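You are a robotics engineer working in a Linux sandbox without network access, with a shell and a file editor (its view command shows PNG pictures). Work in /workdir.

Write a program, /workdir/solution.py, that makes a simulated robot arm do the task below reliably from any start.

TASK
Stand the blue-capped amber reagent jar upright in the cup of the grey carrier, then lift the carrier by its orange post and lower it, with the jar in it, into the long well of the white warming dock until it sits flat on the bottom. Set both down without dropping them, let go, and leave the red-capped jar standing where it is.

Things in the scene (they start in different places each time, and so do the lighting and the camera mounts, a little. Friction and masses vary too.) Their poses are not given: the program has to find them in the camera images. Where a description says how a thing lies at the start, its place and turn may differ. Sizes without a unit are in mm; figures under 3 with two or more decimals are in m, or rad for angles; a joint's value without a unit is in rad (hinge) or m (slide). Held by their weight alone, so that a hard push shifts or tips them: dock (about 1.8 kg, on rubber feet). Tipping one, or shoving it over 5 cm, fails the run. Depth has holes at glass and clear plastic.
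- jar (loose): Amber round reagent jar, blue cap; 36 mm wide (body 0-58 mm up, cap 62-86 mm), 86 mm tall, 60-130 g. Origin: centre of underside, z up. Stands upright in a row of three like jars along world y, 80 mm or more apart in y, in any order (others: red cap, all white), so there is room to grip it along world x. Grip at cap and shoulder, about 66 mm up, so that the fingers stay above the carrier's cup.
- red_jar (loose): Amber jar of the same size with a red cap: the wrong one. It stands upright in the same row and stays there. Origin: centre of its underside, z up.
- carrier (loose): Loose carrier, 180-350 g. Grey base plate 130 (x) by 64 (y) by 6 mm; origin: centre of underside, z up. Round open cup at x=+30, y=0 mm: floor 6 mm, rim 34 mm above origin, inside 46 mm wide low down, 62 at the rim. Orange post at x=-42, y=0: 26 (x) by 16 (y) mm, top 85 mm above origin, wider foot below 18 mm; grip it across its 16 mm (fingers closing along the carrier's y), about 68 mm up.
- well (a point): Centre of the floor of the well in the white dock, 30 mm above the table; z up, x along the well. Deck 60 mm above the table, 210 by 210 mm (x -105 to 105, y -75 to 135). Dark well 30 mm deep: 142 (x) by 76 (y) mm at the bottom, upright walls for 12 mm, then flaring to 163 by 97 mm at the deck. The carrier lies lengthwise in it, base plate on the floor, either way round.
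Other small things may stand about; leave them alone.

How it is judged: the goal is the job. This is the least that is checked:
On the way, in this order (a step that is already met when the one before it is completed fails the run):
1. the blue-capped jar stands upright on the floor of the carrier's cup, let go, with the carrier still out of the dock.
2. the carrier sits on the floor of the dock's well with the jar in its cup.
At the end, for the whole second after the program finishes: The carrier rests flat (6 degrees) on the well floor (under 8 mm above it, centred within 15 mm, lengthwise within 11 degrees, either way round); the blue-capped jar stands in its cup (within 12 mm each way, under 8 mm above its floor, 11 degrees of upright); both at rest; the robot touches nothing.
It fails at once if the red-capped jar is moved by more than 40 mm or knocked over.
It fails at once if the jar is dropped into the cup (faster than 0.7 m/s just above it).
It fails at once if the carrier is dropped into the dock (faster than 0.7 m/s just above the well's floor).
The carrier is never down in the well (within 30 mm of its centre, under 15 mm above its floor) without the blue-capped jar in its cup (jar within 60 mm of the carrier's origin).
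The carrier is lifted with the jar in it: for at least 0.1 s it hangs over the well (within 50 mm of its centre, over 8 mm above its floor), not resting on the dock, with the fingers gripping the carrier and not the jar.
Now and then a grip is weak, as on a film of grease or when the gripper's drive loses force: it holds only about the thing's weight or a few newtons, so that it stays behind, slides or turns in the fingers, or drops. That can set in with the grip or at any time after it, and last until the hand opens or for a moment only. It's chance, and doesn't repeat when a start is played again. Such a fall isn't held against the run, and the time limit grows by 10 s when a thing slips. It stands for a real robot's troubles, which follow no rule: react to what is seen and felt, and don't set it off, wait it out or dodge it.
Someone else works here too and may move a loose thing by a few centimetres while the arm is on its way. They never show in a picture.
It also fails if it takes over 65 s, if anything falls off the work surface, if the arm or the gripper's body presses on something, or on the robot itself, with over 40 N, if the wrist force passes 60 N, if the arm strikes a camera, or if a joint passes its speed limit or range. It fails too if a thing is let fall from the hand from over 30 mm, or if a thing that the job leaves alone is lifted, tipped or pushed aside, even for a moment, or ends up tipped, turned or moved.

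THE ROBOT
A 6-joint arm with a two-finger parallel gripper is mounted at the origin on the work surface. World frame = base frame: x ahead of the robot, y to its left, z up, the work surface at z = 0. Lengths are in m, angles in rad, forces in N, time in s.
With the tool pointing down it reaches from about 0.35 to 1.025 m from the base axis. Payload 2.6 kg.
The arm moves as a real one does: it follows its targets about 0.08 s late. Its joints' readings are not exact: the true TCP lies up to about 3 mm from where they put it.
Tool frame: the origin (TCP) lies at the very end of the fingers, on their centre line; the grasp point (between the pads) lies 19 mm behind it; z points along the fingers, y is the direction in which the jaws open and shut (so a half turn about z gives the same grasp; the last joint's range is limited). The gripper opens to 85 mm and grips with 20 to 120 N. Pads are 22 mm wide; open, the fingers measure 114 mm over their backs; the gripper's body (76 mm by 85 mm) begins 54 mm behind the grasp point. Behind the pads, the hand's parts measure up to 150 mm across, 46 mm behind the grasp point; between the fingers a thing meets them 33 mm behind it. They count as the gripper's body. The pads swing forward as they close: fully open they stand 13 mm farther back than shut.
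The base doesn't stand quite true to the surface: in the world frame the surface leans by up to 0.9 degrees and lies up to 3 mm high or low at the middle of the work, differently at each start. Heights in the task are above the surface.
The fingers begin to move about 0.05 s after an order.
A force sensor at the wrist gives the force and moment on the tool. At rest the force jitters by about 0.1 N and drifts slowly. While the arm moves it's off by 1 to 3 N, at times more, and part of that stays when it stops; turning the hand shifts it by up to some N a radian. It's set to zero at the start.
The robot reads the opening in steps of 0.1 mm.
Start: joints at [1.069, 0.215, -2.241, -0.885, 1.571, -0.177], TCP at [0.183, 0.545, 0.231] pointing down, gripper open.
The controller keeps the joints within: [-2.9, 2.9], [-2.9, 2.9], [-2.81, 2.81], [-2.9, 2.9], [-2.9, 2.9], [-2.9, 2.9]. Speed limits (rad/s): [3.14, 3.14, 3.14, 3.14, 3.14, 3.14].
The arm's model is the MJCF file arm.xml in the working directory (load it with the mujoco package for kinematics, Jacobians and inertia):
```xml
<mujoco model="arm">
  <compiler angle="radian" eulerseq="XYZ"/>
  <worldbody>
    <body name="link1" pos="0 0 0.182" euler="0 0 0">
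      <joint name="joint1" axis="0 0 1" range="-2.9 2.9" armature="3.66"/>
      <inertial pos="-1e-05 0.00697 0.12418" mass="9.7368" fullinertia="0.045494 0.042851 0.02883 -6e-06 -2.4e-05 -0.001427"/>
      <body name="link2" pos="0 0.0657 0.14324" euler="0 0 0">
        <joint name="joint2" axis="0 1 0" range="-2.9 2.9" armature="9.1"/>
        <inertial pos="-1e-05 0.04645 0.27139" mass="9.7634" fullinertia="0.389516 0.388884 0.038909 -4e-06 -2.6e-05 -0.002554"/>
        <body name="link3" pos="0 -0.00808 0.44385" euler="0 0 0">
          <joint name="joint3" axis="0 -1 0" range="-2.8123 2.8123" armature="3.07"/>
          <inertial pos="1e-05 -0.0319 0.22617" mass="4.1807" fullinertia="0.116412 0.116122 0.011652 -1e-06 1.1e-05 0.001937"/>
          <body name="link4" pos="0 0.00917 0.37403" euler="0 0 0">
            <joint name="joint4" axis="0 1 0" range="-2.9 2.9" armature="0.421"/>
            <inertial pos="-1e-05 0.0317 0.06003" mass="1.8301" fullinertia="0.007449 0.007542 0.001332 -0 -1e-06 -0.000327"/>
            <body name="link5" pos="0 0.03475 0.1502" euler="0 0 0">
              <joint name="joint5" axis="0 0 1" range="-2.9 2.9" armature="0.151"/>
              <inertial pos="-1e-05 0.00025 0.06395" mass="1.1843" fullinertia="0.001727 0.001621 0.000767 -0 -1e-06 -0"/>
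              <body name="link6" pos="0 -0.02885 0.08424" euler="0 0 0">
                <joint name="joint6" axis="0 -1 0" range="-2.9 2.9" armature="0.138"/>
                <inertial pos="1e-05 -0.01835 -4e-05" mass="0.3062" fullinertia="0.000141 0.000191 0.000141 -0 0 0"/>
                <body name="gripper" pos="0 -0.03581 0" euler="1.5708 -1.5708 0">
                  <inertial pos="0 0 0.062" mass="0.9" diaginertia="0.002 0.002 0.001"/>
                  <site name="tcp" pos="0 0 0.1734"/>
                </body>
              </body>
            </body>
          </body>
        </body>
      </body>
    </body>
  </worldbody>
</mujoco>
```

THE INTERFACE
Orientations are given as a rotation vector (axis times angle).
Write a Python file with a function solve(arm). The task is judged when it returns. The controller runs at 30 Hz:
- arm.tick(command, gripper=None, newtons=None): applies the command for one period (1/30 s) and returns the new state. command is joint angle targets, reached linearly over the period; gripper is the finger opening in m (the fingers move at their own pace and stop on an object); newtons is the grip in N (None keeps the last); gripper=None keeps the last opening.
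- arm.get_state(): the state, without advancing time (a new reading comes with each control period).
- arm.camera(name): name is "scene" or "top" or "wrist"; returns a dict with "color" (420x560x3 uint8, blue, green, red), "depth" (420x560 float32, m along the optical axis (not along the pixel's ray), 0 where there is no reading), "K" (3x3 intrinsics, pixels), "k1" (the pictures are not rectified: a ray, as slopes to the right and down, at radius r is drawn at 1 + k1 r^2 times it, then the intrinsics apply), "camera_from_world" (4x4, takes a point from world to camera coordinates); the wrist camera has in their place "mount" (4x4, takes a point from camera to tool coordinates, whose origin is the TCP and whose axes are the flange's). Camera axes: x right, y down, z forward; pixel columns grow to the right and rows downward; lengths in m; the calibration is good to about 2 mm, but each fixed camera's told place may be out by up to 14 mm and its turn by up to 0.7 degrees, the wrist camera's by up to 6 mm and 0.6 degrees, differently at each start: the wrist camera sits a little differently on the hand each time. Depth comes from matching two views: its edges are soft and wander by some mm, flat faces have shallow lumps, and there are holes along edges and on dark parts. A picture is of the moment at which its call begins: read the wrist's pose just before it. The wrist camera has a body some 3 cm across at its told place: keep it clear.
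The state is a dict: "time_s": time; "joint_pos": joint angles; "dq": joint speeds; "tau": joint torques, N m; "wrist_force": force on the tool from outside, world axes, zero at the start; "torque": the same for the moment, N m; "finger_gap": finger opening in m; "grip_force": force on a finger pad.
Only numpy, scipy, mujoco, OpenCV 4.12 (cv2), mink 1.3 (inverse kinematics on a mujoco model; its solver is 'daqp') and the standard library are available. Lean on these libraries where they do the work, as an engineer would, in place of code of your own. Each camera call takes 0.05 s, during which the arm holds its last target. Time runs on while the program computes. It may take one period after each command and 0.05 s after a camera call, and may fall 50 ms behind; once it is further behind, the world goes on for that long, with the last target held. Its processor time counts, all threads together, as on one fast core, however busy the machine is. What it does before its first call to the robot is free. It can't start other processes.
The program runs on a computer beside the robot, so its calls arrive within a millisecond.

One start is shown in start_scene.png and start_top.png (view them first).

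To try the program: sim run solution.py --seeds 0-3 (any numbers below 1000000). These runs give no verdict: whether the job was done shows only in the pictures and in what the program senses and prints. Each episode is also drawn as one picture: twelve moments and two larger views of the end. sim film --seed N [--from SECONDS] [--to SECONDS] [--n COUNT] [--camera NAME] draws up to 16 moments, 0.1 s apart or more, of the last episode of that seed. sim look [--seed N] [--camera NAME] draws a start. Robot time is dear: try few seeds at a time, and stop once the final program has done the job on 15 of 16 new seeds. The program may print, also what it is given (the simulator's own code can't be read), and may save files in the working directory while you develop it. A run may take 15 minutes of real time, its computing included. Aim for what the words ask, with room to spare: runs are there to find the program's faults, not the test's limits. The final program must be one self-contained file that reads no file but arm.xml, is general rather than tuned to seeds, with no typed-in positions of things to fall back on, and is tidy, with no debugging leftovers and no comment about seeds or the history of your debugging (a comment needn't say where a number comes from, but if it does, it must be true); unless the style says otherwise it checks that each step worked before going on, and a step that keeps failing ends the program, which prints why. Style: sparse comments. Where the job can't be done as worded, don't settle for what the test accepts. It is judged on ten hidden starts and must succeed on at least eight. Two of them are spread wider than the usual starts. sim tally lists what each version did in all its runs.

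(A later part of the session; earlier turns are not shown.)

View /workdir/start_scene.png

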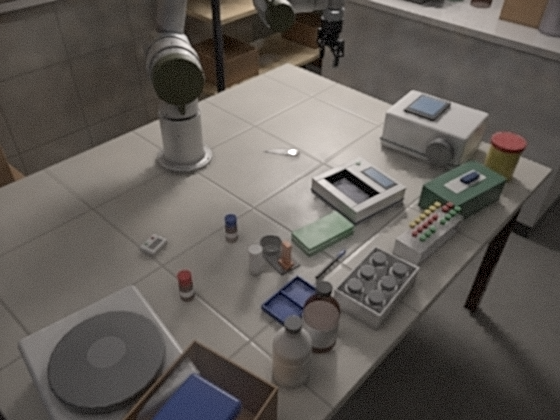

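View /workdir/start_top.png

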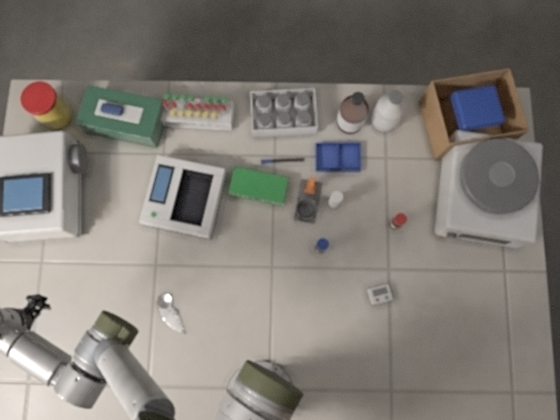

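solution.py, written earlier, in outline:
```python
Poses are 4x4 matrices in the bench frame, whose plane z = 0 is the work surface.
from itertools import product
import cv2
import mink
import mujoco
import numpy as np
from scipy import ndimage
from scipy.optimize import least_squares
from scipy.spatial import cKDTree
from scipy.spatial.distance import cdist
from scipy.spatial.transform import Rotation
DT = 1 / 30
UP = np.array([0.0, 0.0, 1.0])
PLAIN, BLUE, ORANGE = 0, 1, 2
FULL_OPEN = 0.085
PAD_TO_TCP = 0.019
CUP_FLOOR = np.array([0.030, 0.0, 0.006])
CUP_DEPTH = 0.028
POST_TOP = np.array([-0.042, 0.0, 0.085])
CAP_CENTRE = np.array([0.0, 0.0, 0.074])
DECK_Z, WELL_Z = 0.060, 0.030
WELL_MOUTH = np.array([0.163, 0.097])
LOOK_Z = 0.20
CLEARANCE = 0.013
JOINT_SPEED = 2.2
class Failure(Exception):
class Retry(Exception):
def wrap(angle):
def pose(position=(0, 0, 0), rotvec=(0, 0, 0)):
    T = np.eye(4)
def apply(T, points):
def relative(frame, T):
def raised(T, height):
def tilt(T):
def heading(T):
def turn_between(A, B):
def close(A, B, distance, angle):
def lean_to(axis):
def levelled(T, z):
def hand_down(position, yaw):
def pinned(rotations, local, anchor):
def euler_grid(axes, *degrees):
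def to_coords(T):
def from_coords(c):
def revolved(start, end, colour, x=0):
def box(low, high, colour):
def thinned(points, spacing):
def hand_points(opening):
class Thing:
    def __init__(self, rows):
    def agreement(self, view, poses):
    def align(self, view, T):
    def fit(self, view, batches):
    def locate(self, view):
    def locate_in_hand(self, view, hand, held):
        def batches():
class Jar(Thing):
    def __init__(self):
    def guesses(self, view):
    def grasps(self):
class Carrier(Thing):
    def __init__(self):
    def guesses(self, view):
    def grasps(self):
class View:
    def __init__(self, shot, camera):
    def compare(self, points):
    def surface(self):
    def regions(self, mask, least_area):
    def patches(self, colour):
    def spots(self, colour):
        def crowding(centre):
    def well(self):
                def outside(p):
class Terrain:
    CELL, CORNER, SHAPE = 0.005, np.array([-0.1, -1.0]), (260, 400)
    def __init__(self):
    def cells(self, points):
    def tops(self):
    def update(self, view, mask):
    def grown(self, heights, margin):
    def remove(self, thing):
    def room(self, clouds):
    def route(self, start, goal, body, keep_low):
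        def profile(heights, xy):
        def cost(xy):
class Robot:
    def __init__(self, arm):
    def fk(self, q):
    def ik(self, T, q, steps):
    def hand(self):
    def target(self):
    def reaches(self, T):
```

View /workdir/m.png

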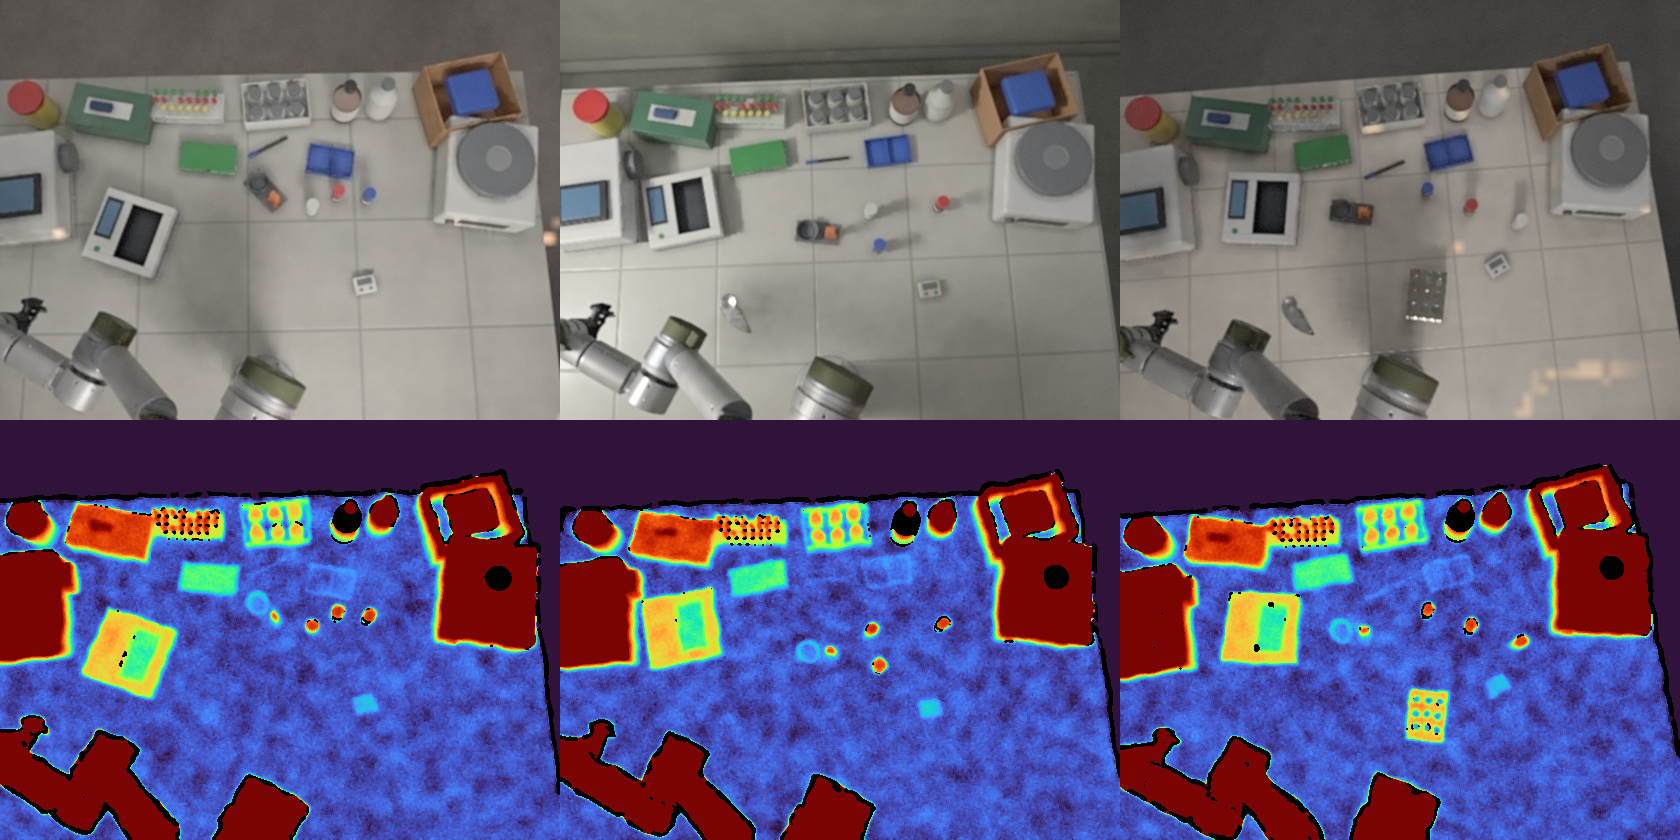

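```bash
cd /workdir; cat > harness.py <<'E'

import pickle as _pk, time as _tm, traceback as _tb
_solve = solve
np.set_printoptions(precision=1, suppress=True, linewidth=170)
class _Proxy:
    def __init__(s, arm): s.arm, s.log, s.views, s.last = arm, [], [], None; s.hook=None
    def tick(s, q, **k):
        if s.hook: k = s.hook(k)
        st = s.arm.tick(q, **k); s.log.append((np.array(q), k, st)); return st
    def get_state(s): return s.arm.get_state()
    def camera(s, n): s.last = s.arm.camera(n); return s.last
def _f(T): return "None" if T is None else f"{T[:3,3]*1e3} {Rotation.from_matrix(T[:3,:3]).as_euler('ZYX',degrees=True)}"
_hook = None
def solve(arm):
    P = _Proxy(arm)
    now = lambda: P.log[-1][2]['time_s'] if P.log else 0
    def spy(cls, name, after):
        f = getattr(cls, name)
        def g(self, *a, **k):
            r = f(self, *a, **k); after(self, r, *a); return r
        setattr(cls, name, g); undo.append((cls, name, f))
    undo = []
    def fit(s, r, view, *_):
        print(f"{now():5.1f} fit {s.name[:4]}", r and _f(s.pose), r and np.ravel(s.agreement(view, s.pose[None])).round())
    spy(Thing, 'fit', fit)
    def init(s, r, *_):
        P.job = s
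        if _hook: P.hook = _hook(P)
    spy(Job, '__init__', init)
    spy(Job, 'wrist_view', lambda s, r, q, shot: P.views.append(dict(t=now(), shot=shot, camera=r.camera, hand=s.robot.fk(q), held=s.held, terrain=s.terrain.heights.copy(), jar=s.jar.pose, carrier=s.carrier.pose)))
    spy(Job, 'survey', lambda s, r: print(f"{now():5.1f} fix", _f(s.mount_fix), 'bench', _f(s.robot.bench), 'well', _f(s.well)))
    spy(Job, 'check_hold', lambda s, r, *a: print("      held", _f(pose(rotvec=[np.pi,0,0]) @ s.held), 'gap %.1f grip %.0f' % (s.robot.state['finger_gap']*1e3, s.robot.state['grip_force'])))
    spy(Job, 'let_go', lambda s, r, th, *a: print(f"{now():5.1f} let go", _f(th.pose)))
    try: _solve(P)
    except Exception: print(_tb.format_exc())
    finally:
        for c, n, f in undo: setattr(c, n, f)
        j = P.job
        if j.jar.pose is not None: print('END car/well', _f(relative(j.well, j.carrier.pose)), 'jar/car', _f(relative(j.carrier.pose, j.jar.pose)))
        name = "/workdir/data/run_%d.pkl" % (_tm.time_ns() // 10**6 % 10**8); print(name)
        _pk.dump(dict(log=P.log, views=P.views, bench=j.robot.bench, well=j.well), open(name, "wb"))
E
cat solution.py harness.py > dev.py; sim run dev.py --seeds 0-1
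```

```text
seed 0: ran (25.76 s, 0.91 s of it while the program computed)
  peaks (forces smoothed over 0.04 s; joint_speed as a share of its limit): {'wrist_N': 8.41, 'joint_speed': 0.7}
  printed:
      3.7 fix [ 2.3 -3.5  0. ] [-0.   0.1 -0.5] bench [ 0.  -0.   4.4] [0.  0.1 0.6] well [438.4 351.8  30. ] [161.1   0.    0. ]
      5.3 fit carr [575.9 -11.2   1.1] [42.5 -0.2 -0. ] [182.  20.]
      5.3 fit blue False False
      6.7 fit blue [ 546.  -314.1    1.9] [0.1 0.2 0.2] [50.  3.]
      7.6 fit blue [ 546.  -314.1    2.4] [ 1.1 -0.1  0.7] [70.  2.]
      9.3 fit blue [ 547.3 -314.9   17.5] [1.9 0.  0.9] [95.  5.]
          held [ -1.    0.2 -45.9] [91.9  0.1  1. ] gap 34.8 grip 60
     12.3 fit blue [599.1   9.3  49. ] [-1.3 -0.2  0.1] [97.  1.]
          held [ -1.2   0.3 -45.9] [93.2  0.1  1.2] gap 34.8 grip 60
     12.3 fit carr [576.1 -11.2   1.5] [42.5 -0.2 -0.1] [143.   9.]
     14.5 let go [599.5   8.9   8.2] [-2.5 -0.2 -0. ]
     15.3 fit carr [575.9 -11.8   1.1] [42.7 -0.5 -0.3] [98. 13.]
     15.3 fit blue [598.7   7.2   7.3] [ 2.3  0.3 -0.1] [53.  1.]
     16.7 fit carr [576.6 -11.2   1.7] [43.4 -0.2 -0.1] [99. 11.]
     18.5 fit carr [579.3 -12.4  15.9] [45.6  0.  -0.2] [84. 19.]
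          held [-42.3   1.5 -48.7] [-177.8    0.1   -0. ] gap 14.6 grip 107
     21.4 fit carr False False
          held [-42.3   1.5 -48.7] [-177.8    0.1   -0. ] gap 14.6 grip 107
     23.7 let go [440.1 352.6  30.9] [161.1   0.2  -0.2]
     24.4 fit carr [440.7 352.   30.1] [159.5   0.1  -0. ] [111.  11.]
     24.4 fit blue [413.2 364.2  36.3] [ 0.5 -0.   0.1] [54.  0.]
    Done: the jar stands in the carrier and the carrier sits in the dock.
    END car/well [-2.1 -0.9  0.1] [-1.6  0.1 -0. ] jar/car [30.  -1.8  6.3] [-158.9    0.     0.1]
    /workdir/data/run_15722635.pkl
seed 1: stopped at 69.95 s: the program stopped with an error, or used up its computing time (69.95 s, 2.02 s of it while the program computed)
  peaks (forces smoothed over 0.04 s; joint_speed as a share of its limit): {'wrist_N': 6.0, 'joint_speed': 0.7}
  printed:
    Traceback (most recent call last):
      File "/workdir/dev.py", line 836, in solve
        _pk.dump(dict(log=P.log, views=P.views, bench=j.robot.bench, well=j.well), open(name, "wb"))
        ~~~~~~~~^^^^^^^^^^^^^^^^^^^^^^^^^^^^^^^^^^^^^^^^^^^^^^^^^^^^^^^^^^^^^^^^^^^^^^^^^^^^^^^^^^^^
    OSError: [Errno 27] File too large
      3.7 fix [1.3 2.4 0. ] [-0.   0.2 -0.1] bench [ 0.1 -0.   7.7] [0.  0.8 0.1] well [540.6 393.6  30. ] [10.  0.  0.]
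      5.5 fit carr [455.5  22.3   0.7] [82.7 -0.2 -0. ] [187.  20.]
      5.5 fit blue [ 401.9 -156.1    0.2] [ 0.1 -0.1 -0.3] [31.  0.]
      6.7 fit blue [ 402.9 -156.4    1.3] [ 1.7 -0.2  0.6] [65.  1.]
      7.5 fit blue [ 402.8 -156.8    1.3] [ 0.6 -0.7  0.5] [64.  3.]
      9.2 fit blue [ 403.7 -157.4    1.6] [ 2.1 -0.5  0.8] [91.  1.]
          held [ -1.2   0.3 -59.6] [122.1  -0.4   0.9] gap 35.8 grip 3
     11.5 let go [ 402.5 -156.4  -17.7] [ 2.1 -0.3  0.9]
    Trying again: the blue-capped jar slid in the fingers.
     12.6 fit carr [456.   22.5   0.6] [83.2 -0.3 -0.1] [193.  19.]
     12.6 fit blue False False
     13.8 fit blue [ 403.  -156.6    0.6] [ 0.1 -0.7  0.2] [53.  1.]
     14.7 fit blue [ 402.3 -156.3    1.3] [ 0.1 -0.1  0.7] [66.  2.]
     16.4 fit blue [ 404.3 -158.2   15.1] [ 2.5 -0.5  0.8] [96.  2.]
          held [ -0.6   0.3 -46.8] [122.6  -0.3   0.9] gap 35.6 grip 11
    Trying again: the way leads out of the arm's reach.
     17.6 fit carr [455.6  22.    0.6] [83.1 -0.3  0. ] [177.  15.]
     17.6 fit blue False False
     18.8 fit blue False False
     19.0 fit blue False False
     23.2 fit blue [824.3 482.1  13.9] [-0.9 -1.5 -0.7] [49.  5.]
     24.2 fit blue [819.9 464.2  13.7] [-0.5  0.1 -0.4] [51.  6.]
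     25.0 fit blue [820.3 491.2 102.1] [ 31.9  87.8 -46.8] [83. 11.]
    Trying again: the place is out of the arm's reach.
     27.3 fit carr [455.1  23.3   0.7] [81.5 -0.1 -0.1] [187.  18.]
     27.3 fit blue False False
     31.3 fit blue [820.2 492.4 102.2] [70.6 88.3 -7.9] [84. 14.]
    Trying again: the place is out of the arm's reach.
     33.4 fit carr [454.7  23.2   0.6] [81.1 -0.1 -0.1] [193.  21.]
     33.4 fit blue False False
     37.4 fit blue [821.2 471.1  13.9] [-1.5 -0.3  0. ] [49.  5.]
     38.4 fit blue [572.9 500.6 -22.2] [-0.8  0.3  0.3] [64.  9.]
     40.1 fit blue False False
    Trying again: lost sight of the blue-capped jar.
     42.0 fit carr [454.9  23.5   0.7] [80.7 -0.2 -0.2] [183.  21.]
     42.0 fit blue False False
     43.7 fit blue False False
     44.0 fit blue False False
     47.5 fit blue [820.3 492.2 102.2] [ 18.4  86.7 -60.2] [83. 11.]
    Trying again: the place is out of the arm's reach.
     49.5 fit carr [455.   23.2   0.7] [82.  -0.2 -0. ] [191.  22.]
     49.5 fit blue False False
     53.5 fit blue [820.5 492.2 102.3] [105.8  88.4  27. ] [83. 10.]
    Trying again: the place is out of the arm's reach.
     55.6 fit carr [455.5  23.3   0.7] [82.9 -0.2  0.1] [192.  21.]
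     55.6 fit blue False False
     59.7 fit blue [821.3 470.8  13.9] [-1.6 -0.6  0.2] [49.  5.]
     60.6 fit blue [572.6 500.  -22.1] [0.7 0.4 0.1] [65.  8.]
     62.3 fit blue False False
    Trying again: lost sight of the blue-capped jar.
     64.2 fit carr [455.8  23.2   0.7] [82.8 -0.2  0.1] [183.  22.]
     64.2 fit blue False False
     66.0 fit blue False False
     66.2 fit blue False False
     69.8 fit blue [820.2 492.4 102.2] [98.7 88.3 20.3] [84. 12.]
    Trying again: the place is out of the arm's reach.
    Gave up: the place is out of the arm's reach.
    END car/well [-147.7 -350.   -29.3] [72.8 -0.2  0.1] jar/car [ 511.4 -302.5  100.4] [13.7 88.6 18. ]
    /workdir/data/run_15775461.pkl
seed 0 drawn, picture: /workdir/pics/film_6_0.png
seed 1 drawn, picture: /workdir/pics/film_6_1.png
2 run
```

View /workdir/pics/film_6_0.png

```bash
cd /workdir; ls -la data; rm data/run_15775461.pkl; cat > show.py <<'E'
import sys,pickle
from solution import *
d=pickle.load(open(f'data/run_{sys.argv[1]}.pkl','rb'))
t0,t1=(float(sys.argv[2]),float(sys.argv[3])) if len(sys.argv)>2 else (0,99)
V=[v for v in d['views'] if t0<=v['t']<=t1][:8];ims=[]
for w in V:
    w['shot']['depth']=w['shot']['depth'].astype('f4')
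    v=View(w['shot'],w['camera']);c=w['shot']['color'].copy();cv2.putText(c,'%.1f'%w['t'],(5,25),0,1,(0,255,255),2)
    h=cv2.applyColorMap(np.clip((np.nan_to_num(v.z)+.01)/.19*255,0,255).astype('u1'),cv2.COLORMAP_TURBO);h[v.depth==0]=0
    ims.append(cv2.resize(np.vstack([c,h]),(400,600),interpolation=cv2.INTER_AREA))
while len(ims)%4: ims.append(ims[0]*0)
rows=[np.hstack(ims[i:i+4]) for i in range(0,len(ims),4)]
L=[s for _,_,s in d['log'] if t0<=s['time_s']<=t1];t=np.array([s['time_s'] for s in L]);x=(t-t[0])/(t[-1]-t[0])*1599
for name,y in [('fz',[s['wrist_force'][2] for s in L]),('grip',[s['grip_force'] for s in L]),('gap',[s['finger_gap']*1e3 for s in L]),('tx',[s['torque'][0] for s in L]),('ty',[s['torque'][1] for s in L])]:
    y=np.array(y);im=np.full((100,1600,3),255,'u1');im[0]=0
    for k in range(int(t[0])+1,int(t[-1])+1): u=int((k-t[0])/(t[-1]-t[0])*1599);im[:,u]=210;cv2.putText(im,str(k),(u,97),0,.35,(0,0,0))
    cv2.polylines(im,[np.c_[x,92-(y-y.min())/(np.ptp(y)+1e-9)*85].astype('i4')],0,(200,0,0));cv2.putText(im,f'{name} {y.min():.2f}..{y.max():.2f}',(3,14),0,.5,(0,0,200));rows.append(im)
cv2.imwrite('m.png',np.vstack(rows))
E
python show.py 15722635 7 26
```

View /workdir/m.png

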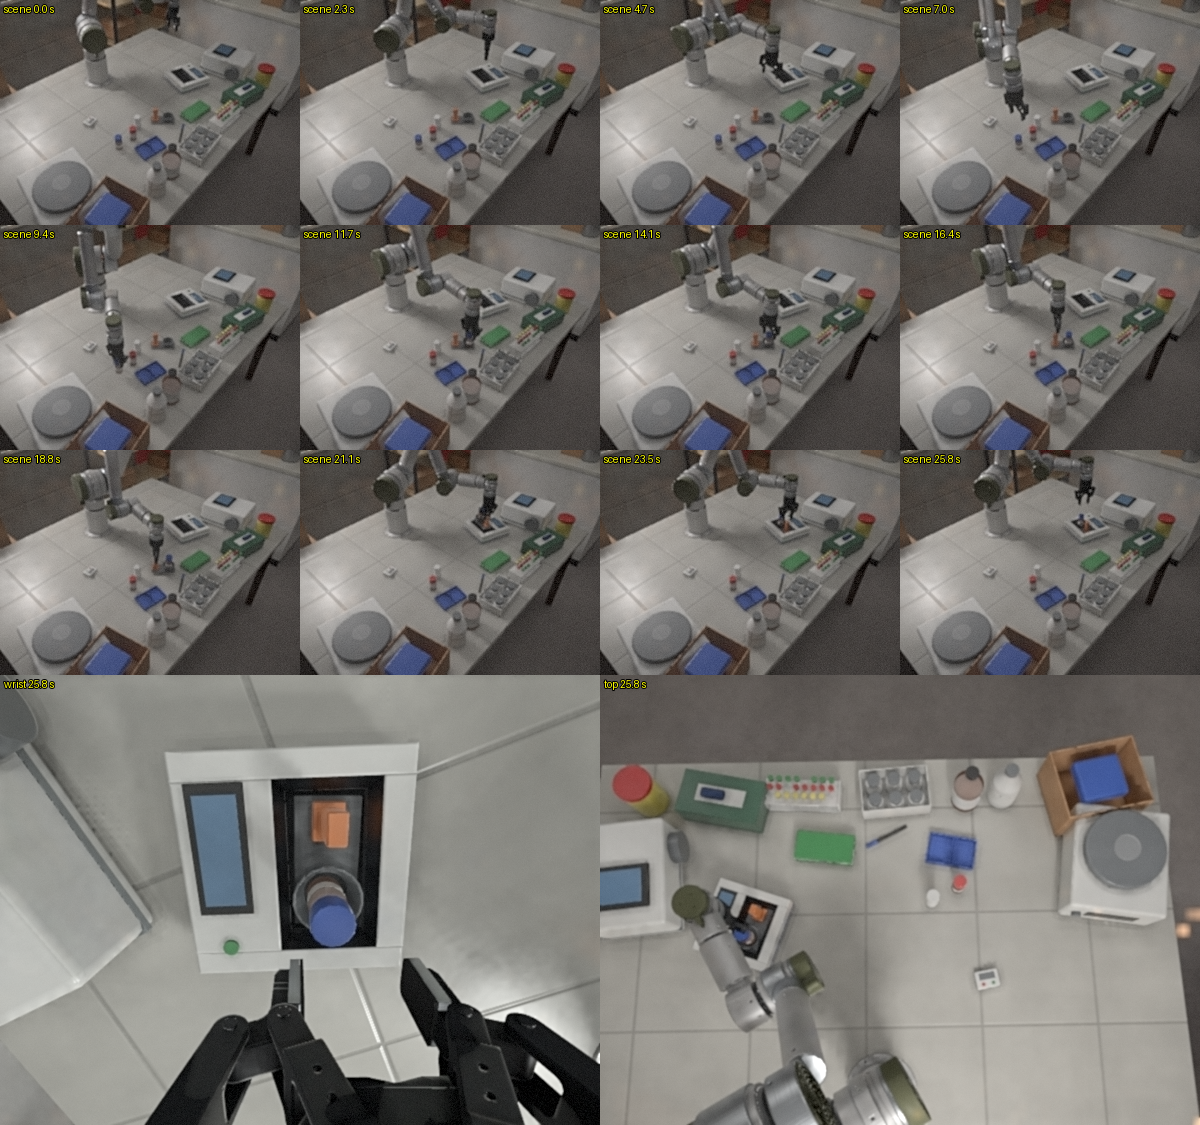

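```text
total 138300
drwxr-xr-x 2 agent agent     4096 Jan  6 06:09 .
drwxr-xr-x 4 agent agent     4096 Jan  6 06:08 ..
-rw-r--r-- 1 agent agent 14822445 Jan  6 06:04 c1_1799215488252555040.pkl
-rw-r--r-- 1 agent agent 14822445 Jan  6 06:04 c1_1799215488293882898.pkl
-rw-r--r-- 1 agent agent 14822445 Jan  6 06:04 c1_1799215488310087127.pkl
-rw-r--r-- 1 agent agent 25085512 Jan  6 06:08 run_15722635.pkl
-rw-r--r-- 1 agent agent 67108864 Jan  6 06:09 run_15775461.pkl
-rw-r--r-- 1 agent agent  4941060 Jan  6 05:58 start_1799215118781276833.pkl
```

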